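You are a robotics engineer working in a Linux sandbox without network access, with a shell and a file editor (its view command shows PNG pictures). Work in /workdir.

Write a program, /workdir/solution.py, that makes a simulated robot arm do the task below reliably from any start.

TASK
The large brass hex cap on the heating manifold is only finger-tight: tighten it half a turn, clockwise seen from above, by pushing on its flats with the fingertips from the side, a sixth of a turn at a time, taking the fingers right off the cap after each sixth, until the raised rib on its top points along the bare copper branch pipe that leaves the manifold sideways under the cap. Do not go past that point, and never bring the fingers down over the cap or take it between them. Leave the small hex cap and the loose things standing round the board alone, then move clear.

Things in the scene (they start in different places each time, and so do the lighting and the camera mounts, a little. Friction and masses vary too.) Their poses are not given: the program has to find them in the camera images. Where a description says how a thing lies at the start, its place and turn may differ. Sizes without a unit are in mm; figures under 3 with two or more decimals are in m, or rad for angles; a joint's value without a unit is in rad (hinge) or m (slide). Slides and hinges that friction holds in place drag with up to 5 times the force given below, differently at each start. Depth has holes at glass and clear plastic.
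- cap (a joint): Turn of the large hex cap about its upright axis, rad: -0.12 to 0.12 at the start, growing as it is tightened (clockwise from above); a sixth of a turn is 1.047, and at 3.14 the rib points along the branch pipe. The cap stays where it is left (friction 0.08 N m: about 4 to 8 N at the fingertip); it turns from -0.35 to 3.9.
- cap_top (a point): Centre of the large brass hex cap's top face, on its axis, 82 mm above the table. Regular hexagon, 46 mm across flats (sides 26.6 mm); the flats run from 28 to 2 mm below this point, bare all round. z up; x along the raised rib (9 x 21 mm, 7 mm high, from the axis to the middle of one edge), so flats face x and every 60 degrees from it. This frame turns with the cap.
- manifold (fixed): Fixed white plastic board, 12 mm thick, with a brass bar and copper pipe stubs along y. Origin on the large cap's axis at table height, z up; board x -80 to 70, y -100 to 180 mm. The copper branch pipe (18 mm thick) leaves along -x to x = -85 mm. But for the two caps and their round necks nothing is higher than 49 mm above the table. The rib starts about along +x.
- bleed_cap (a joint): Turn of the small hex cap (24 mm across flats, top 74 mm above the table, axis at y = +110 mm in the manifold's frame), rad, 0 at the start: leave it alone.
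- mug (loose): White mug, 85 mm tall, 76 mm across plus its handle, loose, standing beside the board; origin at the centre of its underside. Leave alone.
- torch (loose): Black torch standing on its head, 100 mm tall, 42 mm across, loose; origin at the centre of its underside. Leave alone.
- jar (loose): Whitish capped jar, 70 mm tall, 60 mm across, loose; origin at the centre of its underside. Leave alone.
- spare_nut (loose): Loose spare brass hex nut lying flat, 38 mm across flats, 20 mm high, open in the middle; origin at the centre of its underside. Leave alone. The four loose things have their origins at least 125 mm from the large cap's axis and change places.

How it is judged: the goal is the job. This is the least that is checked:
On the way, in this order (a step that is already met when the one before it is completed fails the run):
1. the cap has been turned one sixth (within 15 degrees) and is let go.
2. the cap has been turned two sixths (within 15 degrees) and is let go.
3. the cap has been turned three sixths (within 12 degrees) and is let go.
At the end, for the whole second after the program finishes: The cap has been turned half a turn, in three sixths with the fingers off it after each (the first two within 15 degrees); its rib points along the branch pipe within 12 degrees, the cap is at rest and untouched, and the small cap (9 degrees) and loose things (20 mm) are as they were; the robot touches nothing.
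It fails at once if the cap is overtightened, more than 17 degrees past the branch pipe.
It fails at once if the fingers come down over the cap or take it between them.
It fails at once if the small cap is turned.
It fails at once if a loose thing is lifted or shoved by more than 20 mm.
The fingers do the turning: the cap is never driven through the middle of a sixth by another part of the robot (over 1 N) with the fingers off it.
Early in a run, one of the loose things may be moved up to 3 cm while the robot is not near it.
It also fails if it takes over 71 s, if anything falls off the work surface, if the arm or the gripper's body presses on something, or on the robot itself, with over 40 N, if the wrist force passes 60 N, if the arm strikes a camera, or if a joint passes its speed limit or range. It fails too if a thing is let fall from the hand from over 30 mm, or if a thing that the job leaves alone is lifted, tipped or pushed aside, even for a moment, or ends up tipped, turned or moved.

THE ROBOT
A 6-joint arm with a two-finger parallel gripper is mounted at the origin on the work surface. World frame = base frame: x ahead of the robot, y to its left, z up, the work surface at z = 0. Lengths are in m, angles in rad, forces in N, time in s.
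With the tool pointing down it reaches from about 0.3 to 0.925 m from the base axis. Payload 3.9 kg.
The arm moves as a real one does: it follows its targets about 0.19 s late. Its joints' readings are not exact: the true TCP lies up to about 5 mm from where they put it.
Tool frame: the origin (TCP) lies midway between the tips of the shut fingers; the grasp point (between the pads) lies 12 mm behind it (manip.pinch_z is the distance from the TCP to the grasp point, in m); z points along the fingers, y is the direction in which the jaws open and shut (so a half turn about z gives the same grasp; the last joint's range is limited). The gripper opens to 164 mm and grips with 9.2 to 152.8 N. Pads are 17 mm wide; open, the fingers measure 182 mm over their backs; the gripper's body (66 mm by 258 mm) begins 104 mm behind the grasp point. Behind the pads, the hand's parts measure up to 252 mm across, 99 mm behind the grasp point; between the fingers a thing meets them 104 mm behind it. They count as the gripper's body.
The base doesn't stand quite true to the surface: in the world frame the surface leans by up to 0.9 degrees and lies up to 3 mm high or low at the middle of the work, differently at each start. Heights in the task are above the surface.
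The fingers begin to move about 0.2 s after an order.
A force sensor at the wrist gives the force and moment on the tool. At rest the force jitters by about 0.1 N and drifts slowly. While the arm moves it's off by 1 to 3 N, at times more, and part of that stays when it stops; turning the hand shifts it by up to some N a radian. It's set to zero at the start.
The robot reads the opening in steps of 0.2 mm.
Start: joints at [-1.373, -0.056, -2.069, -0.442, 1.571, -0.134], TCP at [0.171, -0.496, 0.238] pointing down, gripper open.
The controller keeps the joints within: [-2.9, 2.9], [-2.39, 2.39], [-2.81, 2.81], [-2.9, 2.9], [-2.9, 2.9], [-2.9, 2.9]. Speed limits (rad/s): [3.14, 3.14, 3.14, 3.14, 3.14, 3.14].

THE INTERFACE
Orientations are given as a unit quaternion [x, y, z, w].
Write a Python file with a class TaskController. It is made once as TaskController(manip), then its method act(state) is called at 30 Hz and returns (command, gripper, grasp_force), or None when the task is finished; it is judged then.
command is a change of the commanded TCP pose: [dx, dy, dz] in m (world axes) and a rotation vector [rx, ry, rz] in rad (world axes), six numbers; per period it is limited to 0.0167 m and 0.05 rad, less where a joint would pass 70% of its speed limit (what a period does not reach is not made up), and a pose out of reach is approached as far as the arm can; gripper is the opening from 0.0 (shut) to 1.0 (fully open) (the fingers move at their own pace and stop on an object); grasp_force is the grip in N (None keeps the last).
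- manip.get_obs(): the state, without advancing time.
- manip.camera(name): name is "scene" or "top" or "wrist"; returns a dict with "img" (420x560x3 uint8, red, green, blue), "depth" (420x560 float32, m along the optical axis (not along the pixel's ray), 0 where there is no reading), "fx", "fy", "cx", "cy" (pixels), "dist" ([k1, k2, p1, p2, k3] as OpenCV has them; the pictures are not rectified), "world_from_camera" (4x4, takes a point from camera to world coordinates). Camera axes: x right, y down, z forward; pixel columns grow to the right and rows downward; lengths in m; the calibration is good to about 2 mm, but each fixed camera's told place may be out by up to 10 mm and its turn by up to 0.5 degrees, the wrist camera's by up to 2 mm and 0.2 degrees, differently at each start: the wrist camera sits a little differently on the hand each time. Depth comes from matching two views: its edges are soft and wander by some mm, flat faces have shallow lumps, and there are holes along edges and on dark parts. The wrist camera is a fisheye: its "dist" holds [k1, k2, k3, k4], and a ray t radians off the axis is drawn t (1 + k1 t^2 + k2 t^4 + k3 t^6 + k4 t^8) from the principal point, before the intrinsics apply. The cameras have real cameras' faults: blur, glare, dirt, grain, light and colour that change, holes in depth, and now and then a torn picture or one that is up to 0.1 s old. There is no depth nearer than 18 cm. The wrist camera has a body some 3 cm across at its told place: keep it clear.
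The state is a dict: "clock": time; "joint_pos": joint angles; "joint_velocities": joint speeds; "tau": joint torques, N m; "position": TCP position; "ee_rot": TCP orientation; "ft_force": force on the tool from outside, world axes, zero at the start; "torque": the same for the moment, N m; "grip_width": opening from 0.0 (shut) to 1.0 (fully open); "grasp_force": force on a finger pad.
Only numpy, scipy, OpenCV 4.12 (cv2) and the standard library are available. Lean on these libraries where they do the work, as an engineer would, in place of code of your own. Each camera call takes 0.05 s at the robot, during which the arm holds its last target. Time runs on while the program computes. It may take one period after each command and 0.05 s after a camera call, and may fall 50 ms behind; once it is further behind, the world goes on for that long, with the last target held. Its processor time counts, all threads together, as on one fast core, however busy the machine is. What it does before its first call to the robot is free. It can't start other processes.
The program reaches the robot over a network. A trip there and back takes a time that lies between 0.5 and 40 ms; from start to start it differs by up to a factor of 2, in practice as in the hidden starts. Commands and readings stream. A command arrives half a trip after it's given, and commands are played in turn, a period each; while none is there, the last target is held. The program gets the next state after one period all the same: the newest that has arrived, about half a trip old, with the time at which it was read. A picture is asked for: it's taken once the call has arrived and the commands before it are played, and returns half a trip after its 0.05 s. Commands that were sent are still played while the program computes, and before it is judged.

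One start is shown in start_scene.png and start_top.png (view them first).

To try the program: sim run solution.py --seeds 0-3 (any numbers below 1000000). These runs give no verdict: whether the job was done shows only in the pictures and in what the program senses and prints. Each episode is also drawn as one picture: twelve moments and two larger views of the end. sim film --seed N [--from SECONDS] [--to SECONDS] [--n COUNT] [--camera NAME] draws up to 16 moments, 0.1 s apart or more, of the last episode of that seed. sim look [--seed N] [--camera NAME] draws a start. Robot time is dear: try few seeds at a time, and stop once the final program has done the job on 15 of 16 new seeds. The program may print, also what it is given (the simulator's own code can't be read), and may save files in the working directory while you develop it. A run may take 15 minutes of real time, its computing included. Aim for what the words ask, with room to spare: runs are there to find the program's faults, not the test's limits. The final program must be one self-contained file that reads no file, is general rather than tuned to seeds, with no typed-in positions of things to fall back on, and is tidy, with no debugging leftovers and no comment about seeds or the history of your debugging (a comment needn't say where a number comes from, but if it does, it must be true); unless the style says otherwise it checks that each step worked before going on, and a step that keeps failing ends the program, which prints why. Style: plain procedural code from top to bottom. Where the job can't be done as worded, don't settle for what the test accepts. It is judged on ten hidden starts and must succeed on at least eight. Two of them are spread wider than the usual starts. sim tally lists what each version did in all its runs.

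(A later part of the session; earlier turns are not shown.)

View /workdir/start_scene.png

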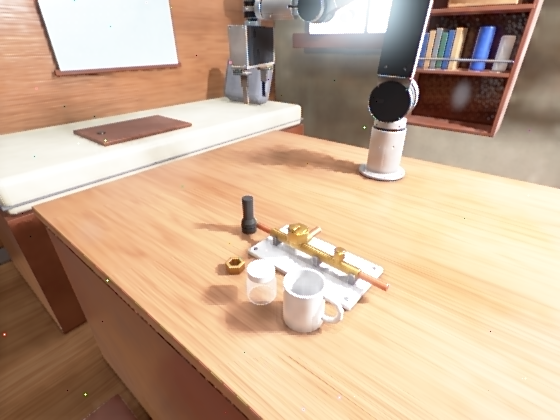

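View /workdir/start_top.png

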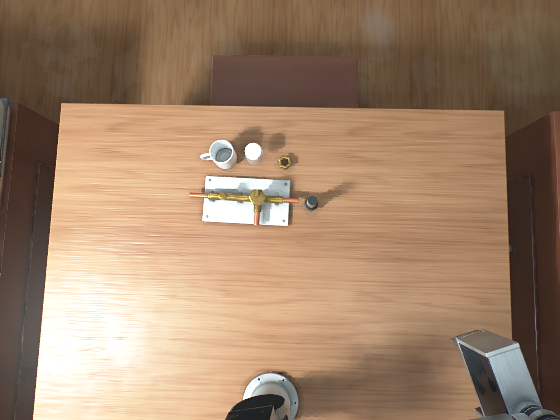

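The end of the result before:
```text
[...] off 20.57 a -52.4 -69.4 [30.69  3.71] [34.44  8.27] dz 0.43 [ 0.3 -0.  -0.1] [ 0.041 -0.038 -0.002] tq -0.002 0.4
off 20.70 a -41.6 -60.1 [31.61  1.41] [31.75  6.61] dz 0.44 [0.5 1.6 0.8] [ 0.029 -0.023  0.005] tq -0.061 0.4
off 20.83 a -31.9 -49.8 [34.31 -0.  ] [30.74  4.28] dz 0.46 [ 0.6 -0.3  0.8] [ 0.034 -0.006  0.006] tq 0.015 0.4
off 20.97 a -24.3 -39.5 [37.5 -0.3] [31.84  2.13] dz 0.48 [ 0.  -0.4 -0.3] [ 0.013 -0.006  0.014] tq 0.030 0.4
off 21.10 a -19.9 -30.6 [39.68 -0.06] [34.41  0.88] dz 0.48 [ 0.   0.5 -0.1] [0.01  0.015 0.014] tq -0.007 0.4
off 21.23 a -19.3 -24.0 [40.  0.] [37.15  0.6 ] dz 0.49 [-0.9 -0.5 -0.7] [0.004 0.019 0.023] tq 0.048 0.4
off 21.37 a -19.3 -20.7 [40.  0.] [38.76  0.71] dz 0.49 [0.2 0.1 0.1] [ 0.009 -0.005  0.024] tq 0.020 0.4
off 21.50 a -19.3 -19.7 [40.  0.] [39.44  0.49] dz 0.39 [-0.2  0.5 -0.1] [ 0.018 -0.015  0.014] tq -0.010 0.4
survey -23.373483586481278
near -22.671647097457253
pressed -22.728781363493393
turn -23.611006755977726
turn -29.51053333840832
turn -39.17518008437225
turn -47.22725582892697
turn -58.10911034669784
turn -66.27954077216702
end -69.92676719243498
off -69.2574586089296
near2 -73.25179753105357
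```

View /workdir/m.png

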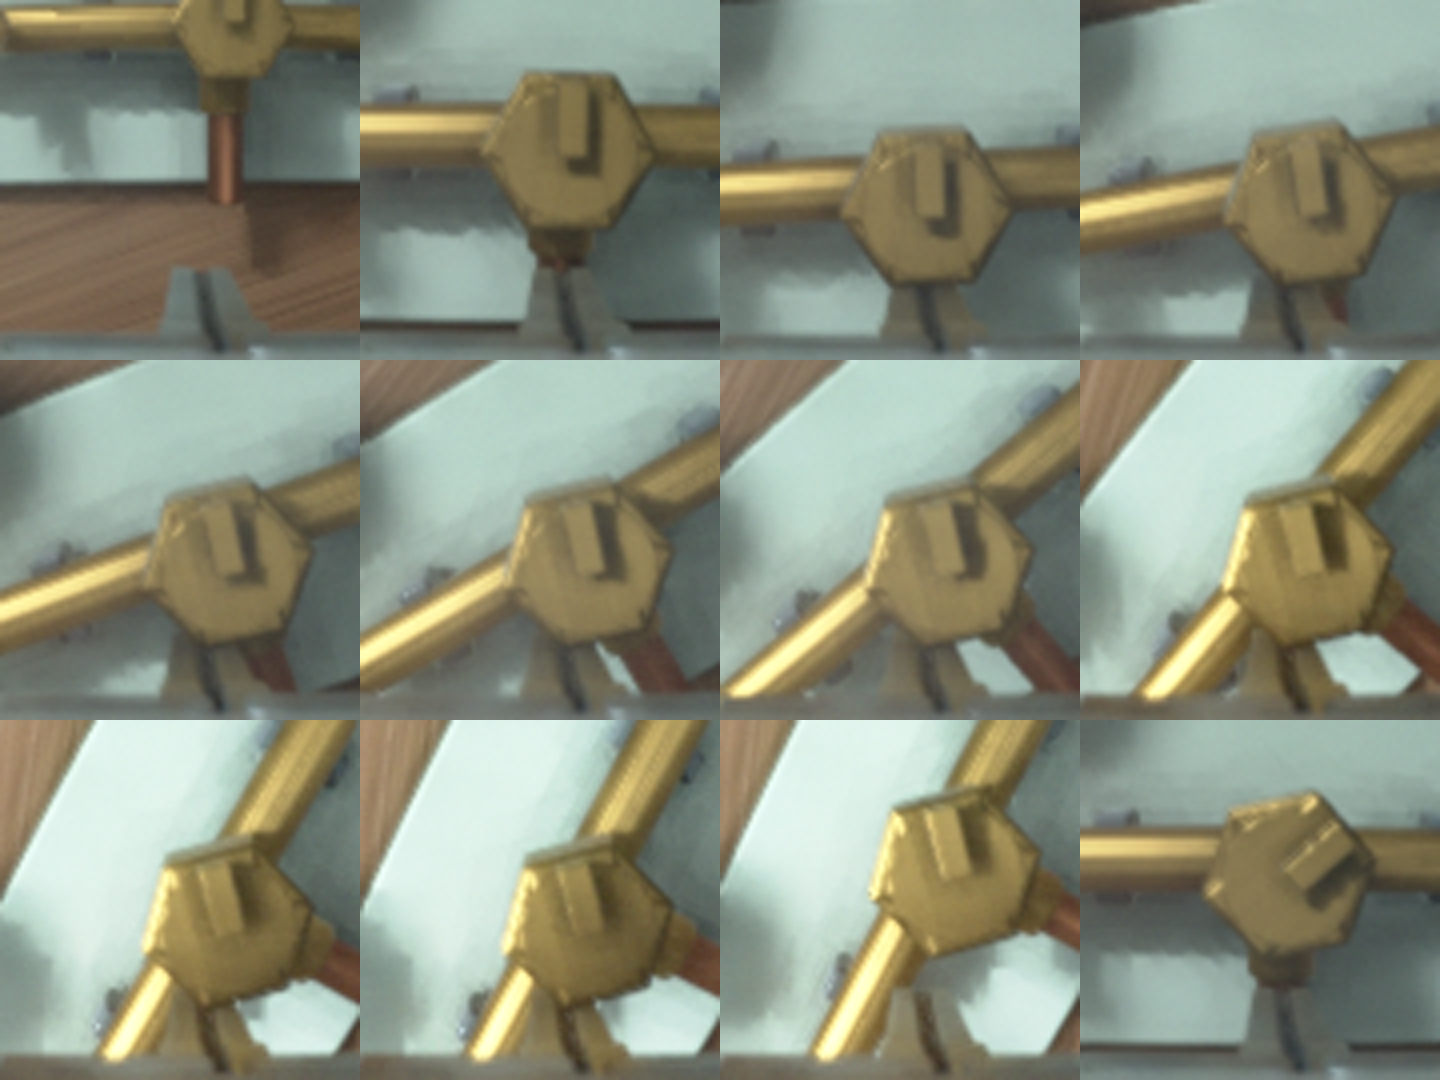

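```bash
cd /workdir; cat > solution.py <<'E'
"""Tighten the manifold's large hex cap half a turn, a sixth at a time.

The top camera finds the manifold roughly; the wrist camera then measures it and the cap.
For each sixth the shut fingertips are laid against the leading half of one flat and swung
round the cap's axis under force control, until the wrist camera shows that the rib has
arrived. Then they are taken off and the rib is measured once more.

Headings are angles about the world's z axis, so tightening makes the rib's heading smaller.
Functions that move the arm are generators: they yield one command per control period.
"""
from types import SimpleNamespace

import cv2
import numpy as np
from scipy.spatial.transform import Rotation

PERIOD = 1 / 30
SIXTH = np.pi / 3

# The cap and the fingers (m).
CAP_TOP = 0.082
APOTHEM = 0.023
RIB_HEIGHT = 0.007
TIP_HALF_WIDTH = 0.0085

# Where the fingertips meet the cap.
LEAN = np.radians(12)     # the hand leans away from the cap, so that only the tips reach it
PUSH_DEPTH = 0.015        # below the cap's top: half-way down the flats
PUSH_OFFSET = 0.008       # along the flat, from its middle towards the leading corner
NEAR_GAP = 0.006          # off the flat, where feeling for it begins
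CLEAR_GAP = 0.020         # off the flat, clear of the cap's corners
HOVER = 0.090             # above the pushing height, clear of everything on the table

# Pushing.
GRIP_FORCE = 35.0         # N, holds the fingers shut
TOUCH_FORCE = 3.0         # N
PUSH_FORCE = (9.0, 20.0)  # N, least and most
PUSH_LEVER = 0.019        # m: the push asked for is the cap's drag moment over this
FORCE_LIMIT = 42.0        # N
FEEL_SPEED = 0.003        # m/s
FORCE_GAIN = 0.00016      # m/s per N
OFFSET_GAIN = 1.0         # 1/s
TURN_SPEED = 0.25         # rad/s
CREEP_ZONE = np.radians(10)   # the swing first stops this far short of the goal
STOP_TOLERANCE = np.radians(1.5)
SIXTH_TOLERANCE = np.radians(6)
TRIES = 3


class StepFailed(Exception):
    """A step did not work; the message says why."""


# ---------------------------------------------------------------- geometry

def unit(heading):
    return np.array([np.cos(heading), np.sin(heading)])


def wrap(angle, period=2 * np.pi):
    return (angle + period / 2) % period - period / 2


def along_across(xy, heading):
    """Components of planar vectors along a heading and to the left of it."""
    return xy @ unit(heading), xy @ unit(heading + np.pi / 2)


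def hand_pose(cap, heading, gap, offset=PUSH_OFFSET, lift=0.0):
    """TCP pose with the fingertips `gap` off the flat that is pushed towards `heading`."""
    rotation = Rotation.from_euler("xyz", [np.pi, -LEAN, heading])
    xy = cap.centre - (APOTHEM + gap) * unit(heading) + offset * unit(heading + np.pi / 2)
    tip_edge = np.r_[xy, cap.top - PUSH_DEPTH + lift]
    return tip_edge - rotation.apply([TIP_HALF_WIDTH, 0, 0]), rotation


def hand_place(cap, state):
    """Heading, gap and offset of the hand as measured: the inverse of hand_pose."""
    forward = Rotation.from_quat(state["ee_rot"]).apply([1, 0, 0])
    heading = np.arctan2(forward[1], forward[0])
    tip_edge = state["position"] + TIP_HALF_WIDTH * forward
    along, across = along_across(tip_edge[:2] - cap.centre, heading)
    return heading, -along - APOTHEM, across


# ---------------------------------------------------------------- seeing

def intrinsics(frame):
    return np.array([[frame["fx"], 0, frame["cx"]], [0, frame["fy"], frame["cy"]], [0, 0, 1]])


def point_cloud(frame, field):
    """World points of the depth pixels within `field` focal lengths of the picture's centre."""
    rows, cols = np.nonzero(frame["depth"] > 0)
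    keep = np.hypot(cols - frame["cx"], rows - frame["cy"]) < field * frame["fx"]
    rows, cols = rows[keep], cols[keep]
    if len(rows) < 1000:
        raise StepFailed("the picture has hardly any depth")
    dist = np.asarray(frame["dist"], float)
    undistort = cv2.fisheye.undistortPoints if len(dist) == 4 else cv2.undistortPoints
    rays = undistort(np.c_[cols, rows].astype(float)[:, None], intrinsics(frame), dist)[:, 0]
    depth = frame["depth"][rows, cols]
    pose = frame["world_from_camera"]
    return np.c_[rays * depth[:, None], depth] @ pose[:3, :3].T + pose[:3, 3]


def heights_above_table(points):
    """Fit the table's plane and return each point's height over it."""
    rows = np.c_[points[:, :2], np.ones(len(points))]
    low = np.flatnonzero(np.abs(points[:, 2]) < 0.03)[::5]
    if len(low) < 200:
        raise StepFailed("the table is not in view")
    plane = np.array([0, 0, np.median(points[low, 2])])
    for band in (0.012, 0.006, 0.004, 0.003):
        on = low[np.abs(points[low, 2] - rows[low] @ plane) < band]
        plane = np.linalg.lstsq(rows[on], points[on, 2], rcond=None)[0]
    return points[:, 2] - rows @ plane


def manifold_heights(x, y):
    """Height of the board, bar, branch pipe and caps at places in the manifold's frame."""
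    height = np.zeros(x.shape, np.float32)
    on_board = (x > -0.08) & (x < 0.07) & (y > -0.1) & (y < 0.18)
    height[on_board] = 0.012
    height[on_board & (np.abs(x) < 0.011)] = 0.045
    height[(np.abs(y) < 0.009) & (x > -0.085) & (x < 0)] = 0.043
    height[np.hypot(x, y - 0.11) < 0.013] = 0.074
    height[np.hypot(x, y) < 0.025] = CAP_TOP
    return height


def find_manifold(frame):
    """Rough place of the cap and heading of the manifold: match its relief in the top view."""
    cell, corner, shape, half = 0.005, np.array([0.0, -0.8]), (240, 320), 40
    points = point_cloud(frame, 1.0)
    cells = np.round((points[:, :2] - corner) / cell).astype(int)
    inside = ((cells >= 0) & (cells < shape)).all(axis=1)
    cells, heights = cells[inside], heights_above_table(points[inside])
    low = heights < 0.12
    relief = np.zeros(shape, np.float32)
    np.maximum.at(relief, tuple(cells[low].T), heights[low])
    relief = cv2.GaussianBlur(relief, (0, 0), 1)

    grid = np.stack(np.mgrid[-half:half + 1, -half:half + 1], axis=-1) * cell
    matches = []
    for heading in np.radians(np.arange(-180, 180, 5)):
        model = manifold_heights(*along_across(grid, heading))
        mask = (model > 0).astype(np.float32)
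        model = cv2.GaussianBlur(model, (0, 0), 1)
        model = mask * (model - model[mask > 0].mean())
        spread = (cv2.matchTemplate(relief ** 2, mask, cv2.TM_CCORR)
                  - cv2.matchTemplate(relief, mask, cv2.TM_CCORR) ** 2 / mask.sum())
        likeness = 2 * cv2.matchTemplate(relief, model, cv2.TM_CCORR) / (spread + (model ** 2).sum())
        _, score, _, (col, row) = cv2.minMaxLoc(likeness)
        matches.append((score, *(corner + (np.array([row, col]) + half) * cell), heading))
    score, x, y, heading = max(matches)
    if score < 0.6:
        raise StepFailed(f"nothing looks like the manifold (best match {score:.2f})")
    return x, y, heading


def survey_manifold(frame, centre, heading):
    """The cap's centre and top and the manifold's heading, from a wrist view and rough values."""
    points = point_cloud(frame, 1.0)
    points = points[np.linalg.norm(points[:, :2] - centre, axis=1) < 0.3]
    heights = heights_above_table(points)
    for radius in (0.05, 0.036, 0.032):
        on_cap = ((np.linalg.norm(points[:, :2] - centre, axis=1) < radius)
                  & (np.abs(heights - CAP_TOP) < 0.01))
        if on_cap.sum() < 200:
            raise StepFailed("the large cap is not where the top camera put it")
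        centre = points[on_cap, :2].mean(axis=0)
    for width in (0.03, 0.02, 0.02):
        x, y = along_across(points[:, :2] - centre, heading)
        on_bar = ((np.abs(x) < width) & (y > -0.1) & (y < 0.18) & (np.abs(y) > 0.035)
                  & (heights > 0.038) & (heights < 0.052))
        if on_bar.sum() < 200:
            raise StepFailed("the manifold's bar is not in view")
        heading -= np.arctan(np.polyfit(y[on_bar], x[on_bar], 1)[0])
    return *centre, np.median(points[on_cap, 2]), heading


def colours_at(frame, points):
    """The wrist picture's colours at a 2-D array of world points."""
    pose = frame["world_from_camera"]
    local = (points.reshape(-1, 1, 3) - pose[:3, 3]) @ pose[:3, :3]
    pixels, _ = cv2.fisheye.projectPoints(local, np.zeros(3), np.zeros(3), intrinsics(frame),
                                          np.asarray(frame["dist"], float))
    pixels = pixels.reshape(*points.shape[:2], 2).astype(np.float32)
    return cv2.remap(np.sqrt(frame["img"], dtype=np.float32), pixels, None, cv2.INTER_CUBIC)


def rib_from_depth(frame, cap):
    """The cap's centre, and the rib's heading to some degrees, from the wrist depth."""
    points = point_cloud(frame, 0.5)
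    points = points[(np.linalg.norm(points[:, :2] - cap.centre, axis=1) < 0.031)
                    & (np.abs(points[:, 2] - cap.top) < 0.012)]
    inner = np.linalg.norm(points[:, :2] - cap.centre, axis=1) < 0.018
    if inner.sum() < 150:
        raise StepFailed("the cap's top is not in view")
    rise = points[inner, 2] - np.median(points[inner, 2])
    rib = points[inner][rise > RIB_HEIGHT / 2, :2] - cap.centre
    if len(rib) < 15:
        raise StepFailed("the rib cannot be made out")
    x, y = rib.mean(axis=0)
    return np.arctan2(y, x)


def measure_cap(frame, cap, expected):
    """The cap's centre and the rib's heading (the turn nearest `expected`) from a wrist view.

    Depth shows which flat the rib points to; the hexagon's edges in colour give the exact angle.
    """
    rough = expected + wrap(rib_from_depth(frame, cap) - expected)
    step, half = 0.0005, 70
    grid = np.stack(np.mgrid[-half:half + 1, -half:half + 1], axis=-1) * step
    plan = colours_at(frame, np.dstack([grid + cap.centre, np.full(grid.shape[:2], cap.top - 0.002)]))

    # Average a strip along each of the six edges: the profile across is sharpest at the true angle.
    out, along = np.meshgrid(APOTHEM + np.arange(-10, 11) * step, np.arange(-19, 20) * step)
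    headings = rough + np.radians(np.arange(-25, 26))
    normals = (headings[:, None] + np.arange(6) * SIXTH).reshape(-1, 1, 1)
    rows = half + (out * np.cos(normals) - along * np.sin(normals)) / step
    cols = half + (out * np.sin(normals) + along * np.cos(normals)) / step
    strips = cv2.remap(plan, cols.reshape(-1, out.shape[1]).astype(np.float32),
                       rows.reshape(-1, out.shape[1]).astype(np.float32), cv2.INTER_LINEAR)
    profiles = strips.reshape(len(headings), 6, *out.shape, 3).mean(axis=2)
    edges = (np.diff(profiles, axis=2) ** 2).sum(axis=3)
    sharpness = np.log(edges.sum(axis=2) + 1e-6).sum(axis=1)
    best = np.argmax(sharpness)
    if not 4 <= best < len(headings) - 4:
        raise StepFailed("the cap's edges and its rib do not agree")
    peak = slice(best - 4, best + 5)
    a, b, _ = np.polyfit(headings[peak] - headings[best], sharpness[peak], 2)
    heading = headings[best] + np.clip(-b / (2 * a), -0.03, 0.03)

    # Opposite edges lie equally far from the centre.
    weights = edges[best] ** 2
    reach = weights @ (out[0, 1:] - step / 2) / weights.sum(axis=1)
    shift = unit(heading + np.arange(6) * SIXTH) @ reach / 3
    return *(cap.centre + shift), heading
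E
cat > dev/t2.py <<'E'
import sys,pickle,glob,time,os; sys.path.insert(0,'.')
from solution import *
D=pickle.load(open(max(glob.glob('dev/data/e*'),key=os.path.getmtime),'rb'))
x,y,h=find_manifold(D['top']); print(x,y,h)
x,y,z,h=survey_manifold(D['w'][0][1],np.array([x,y]),h); print(x,y,z,h)
cap=SimpleNamespace(centre=np.array([x,y]),top=z)
for t,f,st in D['w']:
    t0=time.process_time(); x,y,a=measure_cap(f,cap,0); print(t,np.round([x*1e3,y*1e3,np.degrees(a),np.degrees(rib_from_depth(f,cap))],2),time.process_time()-t0)
print(hand_pose(cap,0,0)[1].as_matrix())
E
OMP_NUM_THREADS=1 python3 dev/t2.py
```

```text
0.635 0.06999999999999995 -0.3490658503988659
0.6476137173888153 0.05687261686552685 0.08282778533095941 -0.3375736066735276
survey [647.44  55.87 -18.8  -23.09] 0.01771724000000008
near [647.66  55.47 -19.17 -23.25] 0.016119229000000068
pressed [648.64  56.1  -18.68 -21.85] 0.01587488800000003
turn [648.65  55.82 -20.63 -23.2 ] 0.014526736999999956
turn [648.42  55.68 -26.72 -28.86] 0.015711457999999956
turn [648.32  55.54 -37.32 -37.92] 0.014740286999999963
turn [648.    56.18 -47.05 -45.48] 0.014828375999999976
turn [647.94  56.75 -57.08 -54.09] 0.016111757999999976
turn [647.75  56.66 -66.07 -61.97] 0.014217473999999952
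end [647.23  56.6  -69.51 -64.91] 0.014932335000000019
off [648.1   56.72 -69.76 -65.95] 0.015429059000000023
near2 [648.02  56.45 -71.21 -70.26] 0.01589308899999997
[[ 9.78147601e-01 -2.54618387e-17  2.07911691e-01]
 [ 1.54074396e-33 -1.00000000e+00 -1.22464680e-16]
 [ 2.07911691e-01  1.19788533e-16 -9.78147601e-01]]
```

```bash
cd /workdir; python3 - <<'E'
s=open('solution.py').read()
s=s.replace('''"""The cap's centre, and the rib's heading to some degrees, from the wrist depth."""''','''"""The rib's heading, good to some degrees, from the wrist depth."""''')
s=s.replace("CLEAR_GAP = 0.020 ","CLEAR_GAP = 0.025 ")
s+='''

def look(robot, camera, measure, *args, count=3):
    """Median of `count` measurements, each from a new picture; bad pictures are taken again."""
    results, reason = [], None
    for _ in range(count + 4):
        try:
            results.append(measure(robot.manip.camera(camera), *args))
        except StepFailed as failure:
            reason = failure
        if len(results) == count:
            return np.median(results, axis=0)
    raise StepFailed(f"{camera} camera: {reason}")


def look_at_cap(robot, cap):
    """Measure the rib's heading into `cap`, and return the cap's centre as seen from here."""
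    x, y, cap.rib = look(robot, "wrist", measure_cap, cap, cap.rib)
    return np.array([x, y])


# ---------------------------------------------------------------- moving

def step_to(robot, position, rotation):
    """Command a pose for one period."""
    change = np.r_[position - robot.position, (rotation * robot.rotation.inv()).as_rotvec()]
    robot.position, robot.rotation = position, rotation
    yield change, 0.0, GRIP_FORCE


def contact_force(robot):
    return robot.state["ft_force"] - robot.force_zero


def move_to(robot, pose, seconds, settle=0.0, guarded=True):
    """Move smoothly along a straight line; if guarded, give up on meeting anything."""
    position, rotation = pose
    start, start_rotation = robot.position, robot.rotation
    turn = (rotation * start_rotation.inv()).as_rotvec()
    for time in np.arange(PERIOD, seconds + settle + PERIOD, PERIOD):
        share = (1 - np.cos(np.pi * min(time / seconds, 1))) / 2
        yield from step_to(robot, start + share * (position - start),
                           Rotation.from_rotvec(share * turn) * start_rotation)
        if guarded and np.linalg.norm(contact_force(robot)) > BUMP_FORCE:
            raise StepFailed("the hand met something on its way")


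def zero_force(robot):
    """Take the force and moment that the sensor shows at rest as their zero."""
    readings = []
    for _ in range(5):
        yield from step_to(robot, robot.position, robot.rotation)
        readings.append(np.r_[robot.state["ft_force"], robot.state["torque"][2]])
    mean = np.mean(readings, axis=0)
    robot.force_zero, robot.moment_zero = mean[:3], mean[3]


def touch_flat(robot, cap, push):
    """Advance slowly until the fingertips feel the flat."""
    while -contact_force(robot)[:2] @ unit(push.heading) < TOUCH_FORCE:
        if push.gap < -NEAR_GAP:
            raise StepFailed("the fingertips did not find the flat")
        push.gap -= FEEL_SPEED * PERIOD
        yield from step_to(robot, *hand_pose(cap, push.heading, push.gap))


def swing(robot, cap, push, angle):
    """Carry the fingertips clockwise round the cap's axis, pressing them on the flat.

    The pressure follows the cap's drag. The offset along the flat is trimmed to make up for
    the arm's give, which would otherwise leave the flat trailing behind the fingers.
    """
    start, seconds = push.heading, 0.4 + angle / TURN_SPEED
    for time in np.arange(PERIOD, seconds + SETTLE, PERIOD):
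        force = contact_force(robot)
        if np.linalg.norm(force) > FORCE_LIMIT:
            raise StepFailed("the cap takes too much force")
        heading, offset = hand_place(cap, robot.state)
        arm = robot.state["position"][:2] - cap.centre
        drag = robot.state["torque"][2] - robot.moment_zero + arm[0] * force[1] - arm[1] * force[0]
        push.force += 0.1 * (np.clip(drag / PUSH_LEVER, *PUSH_FORCE) - push.force)
        push.gap += FORCE_GAIN * PERIOD * (-force[:2] @ unit(heading) - push.force)
        if push.gap < -2 * NEAR_GAP:
            raise StepFailed("the fingertips lost the flat")
        push.trim = np.clip(push.trim + TRIM_GAIN * PERIOD * (PUSH_OFFSET - offset), -0.005, 0.005)
        push.heading = start - angle * (1 - np.cos(np.pi * min(time / seconds, 1))) / 2
        yield from step_to(robot, *hand_pose(cap, push.heading, push.gap, PUSH_OFFSET + push.trim))


def push_flat(robot, cap, goal):
    """Push one flat round until the rib has the heading `goal`, and take the fingers off."""
    heading = cap.facing + wrap(cap.rib - cap.facing, SIXTH)
    push = SimpleNamespace(heading=heading, gap=NEAR_GAP, trim=0.0, force=PUSH_FORCE[0])
    yield from move_to(robot, hand_pose(cap, heading, NEAR_GAP), 0.8, SETTLE)
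    yield from zero_force(robot)
    try:
        yield from touch_flat(robot, cap, push)
        yield from swing(robot, cap, push, 0.0)
        for _ in range(4):
            left = cap.rib - goal
            if left < STOP_TOLERANCE:
                break
            angle = left - CREEP_ZONE if left > 1.5 * CREEP_ZONE else left
            expected = cap.rib - angle
            yield from swing(robot, cap, push, angle)
            look_at_cap(robot, cap)
            if cap.rib - expected > SLIP_ANGLE:
                raise StepFailed("the fingertips slipped")
    except StepFailed as failure:
        print(f"push broken off: {failure}")
    yield from move_to(robot, hand_pose(cap, push.heading, CLEAR_GAP), 0.8, 0.2, guarded=False)


def stand_off(robot, cap, seconds):
    """Wait beside the cap, not touching it, and measure it."""
    yield from move_to(robot, hand_pose(cap, cap.facing, CLEAR_GAP), seconds, SETTLE)
    cap.centre = look_at_cap(robot, cap)


# ---------------------------------------------------------------- the job

def turn_sixth(robot, cap, goal):
    """Bring the rib to `goal`, checking it with the fingers off the cap."""
    for _ in range(TRIES):
        yield from push_flat(robot, cap, goal)
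        yield from stand_off(robot, cap, 1.3)
        left = cap.rib - goal
        if left < -2 * SIXTH_TOLERANCE:
            raise StepFailed(f"the cap went {np.degrees(-left):.0f} degrees too far")
        if left < SIXTH_TOLERANCE:
            return
    raise StepFailed(f"the cap is still {np.degrees(left):.0f} degrees short after {TRIES} pushes")


def tighten_cap(robot):
    # Find the manifold, and look at it from above the branch pipe.
    x, y, heading = look(robot, "top", find_manifold, count=1)
    cap = SimpleNamespace(centre=np.array([x, y]), top=CAP_TOP, facing=heading, rib=heading)
    yield from move_to(robot, hand_pose(cap, cap.facing, 2 * CLEAR_GAP, lift=HOVER), 3.0, SETTLE)
    x, y, cap.top, heading = look(robot, "wrist", survey_manifold, cap.centre, heading)
    cap.centre, cap.facing = np.array([x, y]), heading

    # Come down beside the cap, and share out the way to the branch pipe among three pushes.
    yield from zero_force(robot)
    yield from stand_off(robot, cap, 1.5)
    start, branch = cap.rib, heading - np.pi
    if abs(start - heading) > SIXTH / 3:
        raise StepFailed("the rib does not start out pointing away from the branch pipe")
    for number in (1, 2, 3):
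        yield from turn_sixth(robot, cap, start + number * (branch - start) / 3)
        print(f"sixth {number}: the cap stands at {np.degrees(heading - cap.rib):.1f} degrees")


def run(robot):
    robot.position = np.array(robot.state["position"])
    robot.rotation = Rotation.from_quat(robot.state["ee_rot"])
    try:
        yield from tighten_cap(robot)
        print("done: the rib points along the branch pipe")
    except StepFailed as failure:
        print(f"stopped: {failure}")

    # Move clear: back and up.
    away = np.r_[-0.05 * robot.rotation.apply([1, 0, 0])[:2], 0.12]
    yield from move_to(robot, (robot.position + away, robot.rotation), 1.3, SETTLE, guarded=False)


class TaskController:
    def __init__(self, manip):
        self.robot = SimpleNamespace(manip=manip, state=None, force_zero=np.zeros(3), moment_zero=0.0)
        self.commands = run(self.robot)

    def act(self, state):
        self.robot.state = state
        return next(self.commands, None)
'''
s=s.replace("OFFSET_GAIN = 1.0         # 1/s","TRIM_GAIN = 1.0           # 1/s")
s=s.replace("FORCE_LIMIT = 42.0        # N\n","FORCE_LIMIT = 42.0        # N, while pushing\nBUMP_FORCE = 15.0         # N, while moving freely\n")
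s=s.replace("TRIES = 3","SLIP_ANGLE = np.radians(20)\nTRIES = 3")
s=s.replace("SIXTH = np.pi / 3","SETTLE = 0.45             # s, for the arm to catch up with its target\nSIXTH = np.pi / 3")
s=s.replace('"""Heading, gap and offset of the hand as measured: the inverse of hand_pose."""','"""Heading of the hand and its offset along the flat, as measured."""')
s=s.replace('''    along, across = along_across(tip_edge[:2] - cap.centre, heading)
    return heading, -along - APOTHEM, across''','''    return heading, along_across(tip_edge[:2] - cap.centre, heading)[1]''')
s=s.replace("TURN_SPEED = 0.25         # rad/s","TURN_SPEED = 0.25         # rad/s, on average")
open('solution.py','w').write(s)
E
cat > dev/tail.py <<'E'

import pickle as _pk, time as _tm
_L={'log':[],'w':[],'top':[]}
_look=look_at_cap
def look_at_cap(robot,cap):
    c=_look(robot,cap); _L['cap']=cap
    h=hand_place(cap,robot.state)[0]
    print('  t %.1f cap %.1f hand %.1f c %s F %s'%(robot.state['clock'],np.degrees(cap.facing-cap.rib),np.degrees(cap.facing-h),(c*1e3).round(1),contact_force(robot).round(1)))
    return c
class _M:
    def __init__(s,m,o): s.m=m; s.o=o
    def camera(s,n):
        f=s.m.camera(n); _L['w' if n=='wrist' else 'top'].append((s.o.robot.state['clock'],f,s.o.robot.state)); return f
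_TC=TaskController
class TaskController(_TC):
    def __init__(s,m): super().__init__(_M(m,s))
    def act(s,st):
        r=super().act(st); b=s.robot
        _L['log'].append((st,b.position,b.rotation.as_quat(),b.force_zero,b.moment_zero,_L['cap'].centre if 'cap' in _L else None))
        if r is None: _pk.dump(_L,open('/workdir/dev/data/r%d.pkl'%(_tm.time()*1000%1e9),'wb'))
        return r
E
cat > dev/pl2.py <<'E'
import sys,pickle,glob,os; sys.path.insert(0,'.')
from solution import *
fs=sorted(glob.glob('dev/data/r*'),key=os.path.getmtime)
D=pickle.load(open(fs[-int(sys.argv[1])],'rb')); t0,t1,n=map(float,sys.argv[2:5])
for i,(st,p,q,F0,M0,c) in enumerate(D['log']):
    if c is None or i%n or not t0<st['clock']<t1: continue
    def pl(p,q):
        x=Rotation.from_quat(q).apply([1,0,0]); a=np.arctan2(x[1],x[0]); e=p+x*.0085; u,v=along_across(e[:2]-c,a)
        return a,np.round([np.degrees(D['cap'].facing-a),-u*1e3-23,v*1e3,(e[2]-D['cap'].top)*1e3],1)
    a,m=pl(st['position'],st['ee_rot']); F=st['ft_force']-F0; r=st['position'][:2]-c
    print('%.2f'%st['clock'],pl(p,q)[1],m,np.round([*along_across(F[:2],a),F[2]],1),'tq %.3f'%(st['torque'][2]-M0+r[0]*F[1]-r[1]*F[0]))
ims=[cv2.resize(f['img'][160:250,250:340,::-1],None,fx=3.5,fy=3.5,interpolation=cv2.INTER_CUBIC) for t,f,st in D['w'][::3]]
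ims+= [ims[0]*0]*(-len(ims)%5)
cv2.imwrite('m.png',np.vstack([np.hstack(ims[i:i+5]) for i in range(0,len(ims),5)]))
E
cat solution.py dev/tail.py > dev/logged.py; sim run dev/logged.py --seeds 1; python3 dev/pl2.py 1 6 20 4
```

View /workdir/m.png

```text
seed 1: stopped at 71.00 s: out of time (71.0 s, 0.16 s of it while the program computed)
  peaks (forces smoothed over 0.04 s; joint_speed as a share of its limit): {'wrist_N': 24.23, 'joint_speed': 0.51}
  printed:
      t 6.1 cap -0.5 hand -0.0 c [647.8  56. ] F [-0.2 -0.4  0.3]
      t 15.2 cap 37.0 hand 49.6 c [648.1  56.6] F [-14.    2.8   2.4]
      t 17.2 cap 49.2 hand 62.2 c [648.6  56.4] F [-13.1   4.8   1.1]
      t 19.0 cap 56.8 hand 72.6 c [648.8  56.3] F [-11.7   7.4  -0.3]
      t 20.3 cap 58.7 hand 75.5 c [648.3  56.3] F [-11.4   8.6  -0.8]
      t 23.3 cap 57.2 hand 1.1 c [648.2  55.9] F [ 0.4  0.2 -0.1]
    sixth 1: the cap stands at 57.2 degrees
      t 32.5 cap 95.2 hand 50.8 c [647.9  56.3] F [-14.3   2.8   2.3]
      t 34.6 cap 108.1 hand 65.4 c [648.3  56.1] F [-5.9  5.8 -2. ]
      t 36.5 cap 105.3 hand 77.1 c [647.7  56.6] F [-0.7  6.7 -0.9]
      t 38.5 cap 103.1 hand 91.7 c [647.8  56.5] F [-0.9  5.1  0.4]
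      t 41.5 cap 107.1 hand 9.8 c [648.8  56.1] F [-0.2 -0.2  0.4]
      t 47.5 cap 112.9 hand 9.7 c [648.2  55.7] F [-14.2  -6.    9.1]
      t 49.1 cap 116.8 hand 16.6 c [648.   55.7] F [-13.9  -4.9   6.6]
      t 50.3 cap 119.8 hand 19.6 c [647.7  55.8] F [-14.2  -4.2   6.5]
      t 53.3 cap 120.7 hand 9.8 c [648.   55.6] F [0.2 0.1 0.3]
    sixth 2: the cap stands at 120.7 degrees
      t 62.1 cap 160.2 hand 59.7 c [648.3  56.3] F [-13.7   3.2   2.7]
      t 63.8 cap 159.3 hand 69.4 c [647.8  56.4] F [-6.8  6.6  0.5]
      t 65.6 cap 159.4 hand 80.2 c [647.3  56.7] F [-1.8  5.6  0.6]
      t 67.4 cap 157.1 hand 90.8 c [647.3  56.4] F [-2.1  5.6  0.8]
      t 70.4 cap 160.2 hand 13.1 c [648.2  56.6] F [-0.1  0.1  0.1]
seed 1 drawn, picture: /workdir/pics/film_4_1.png
1 run
Traceback (most recent call last):
  File "/workdir/dev/pl2.py", line 4, in <module>
    D=pickle.load(open(fs[-int(sys.argv[1])],'rb')); t0,t1,n=map(float,sys.argv[2:5])
                       ~~^^^^^^^^^^^^^^^^^^^
IndexError: list index out of range
```

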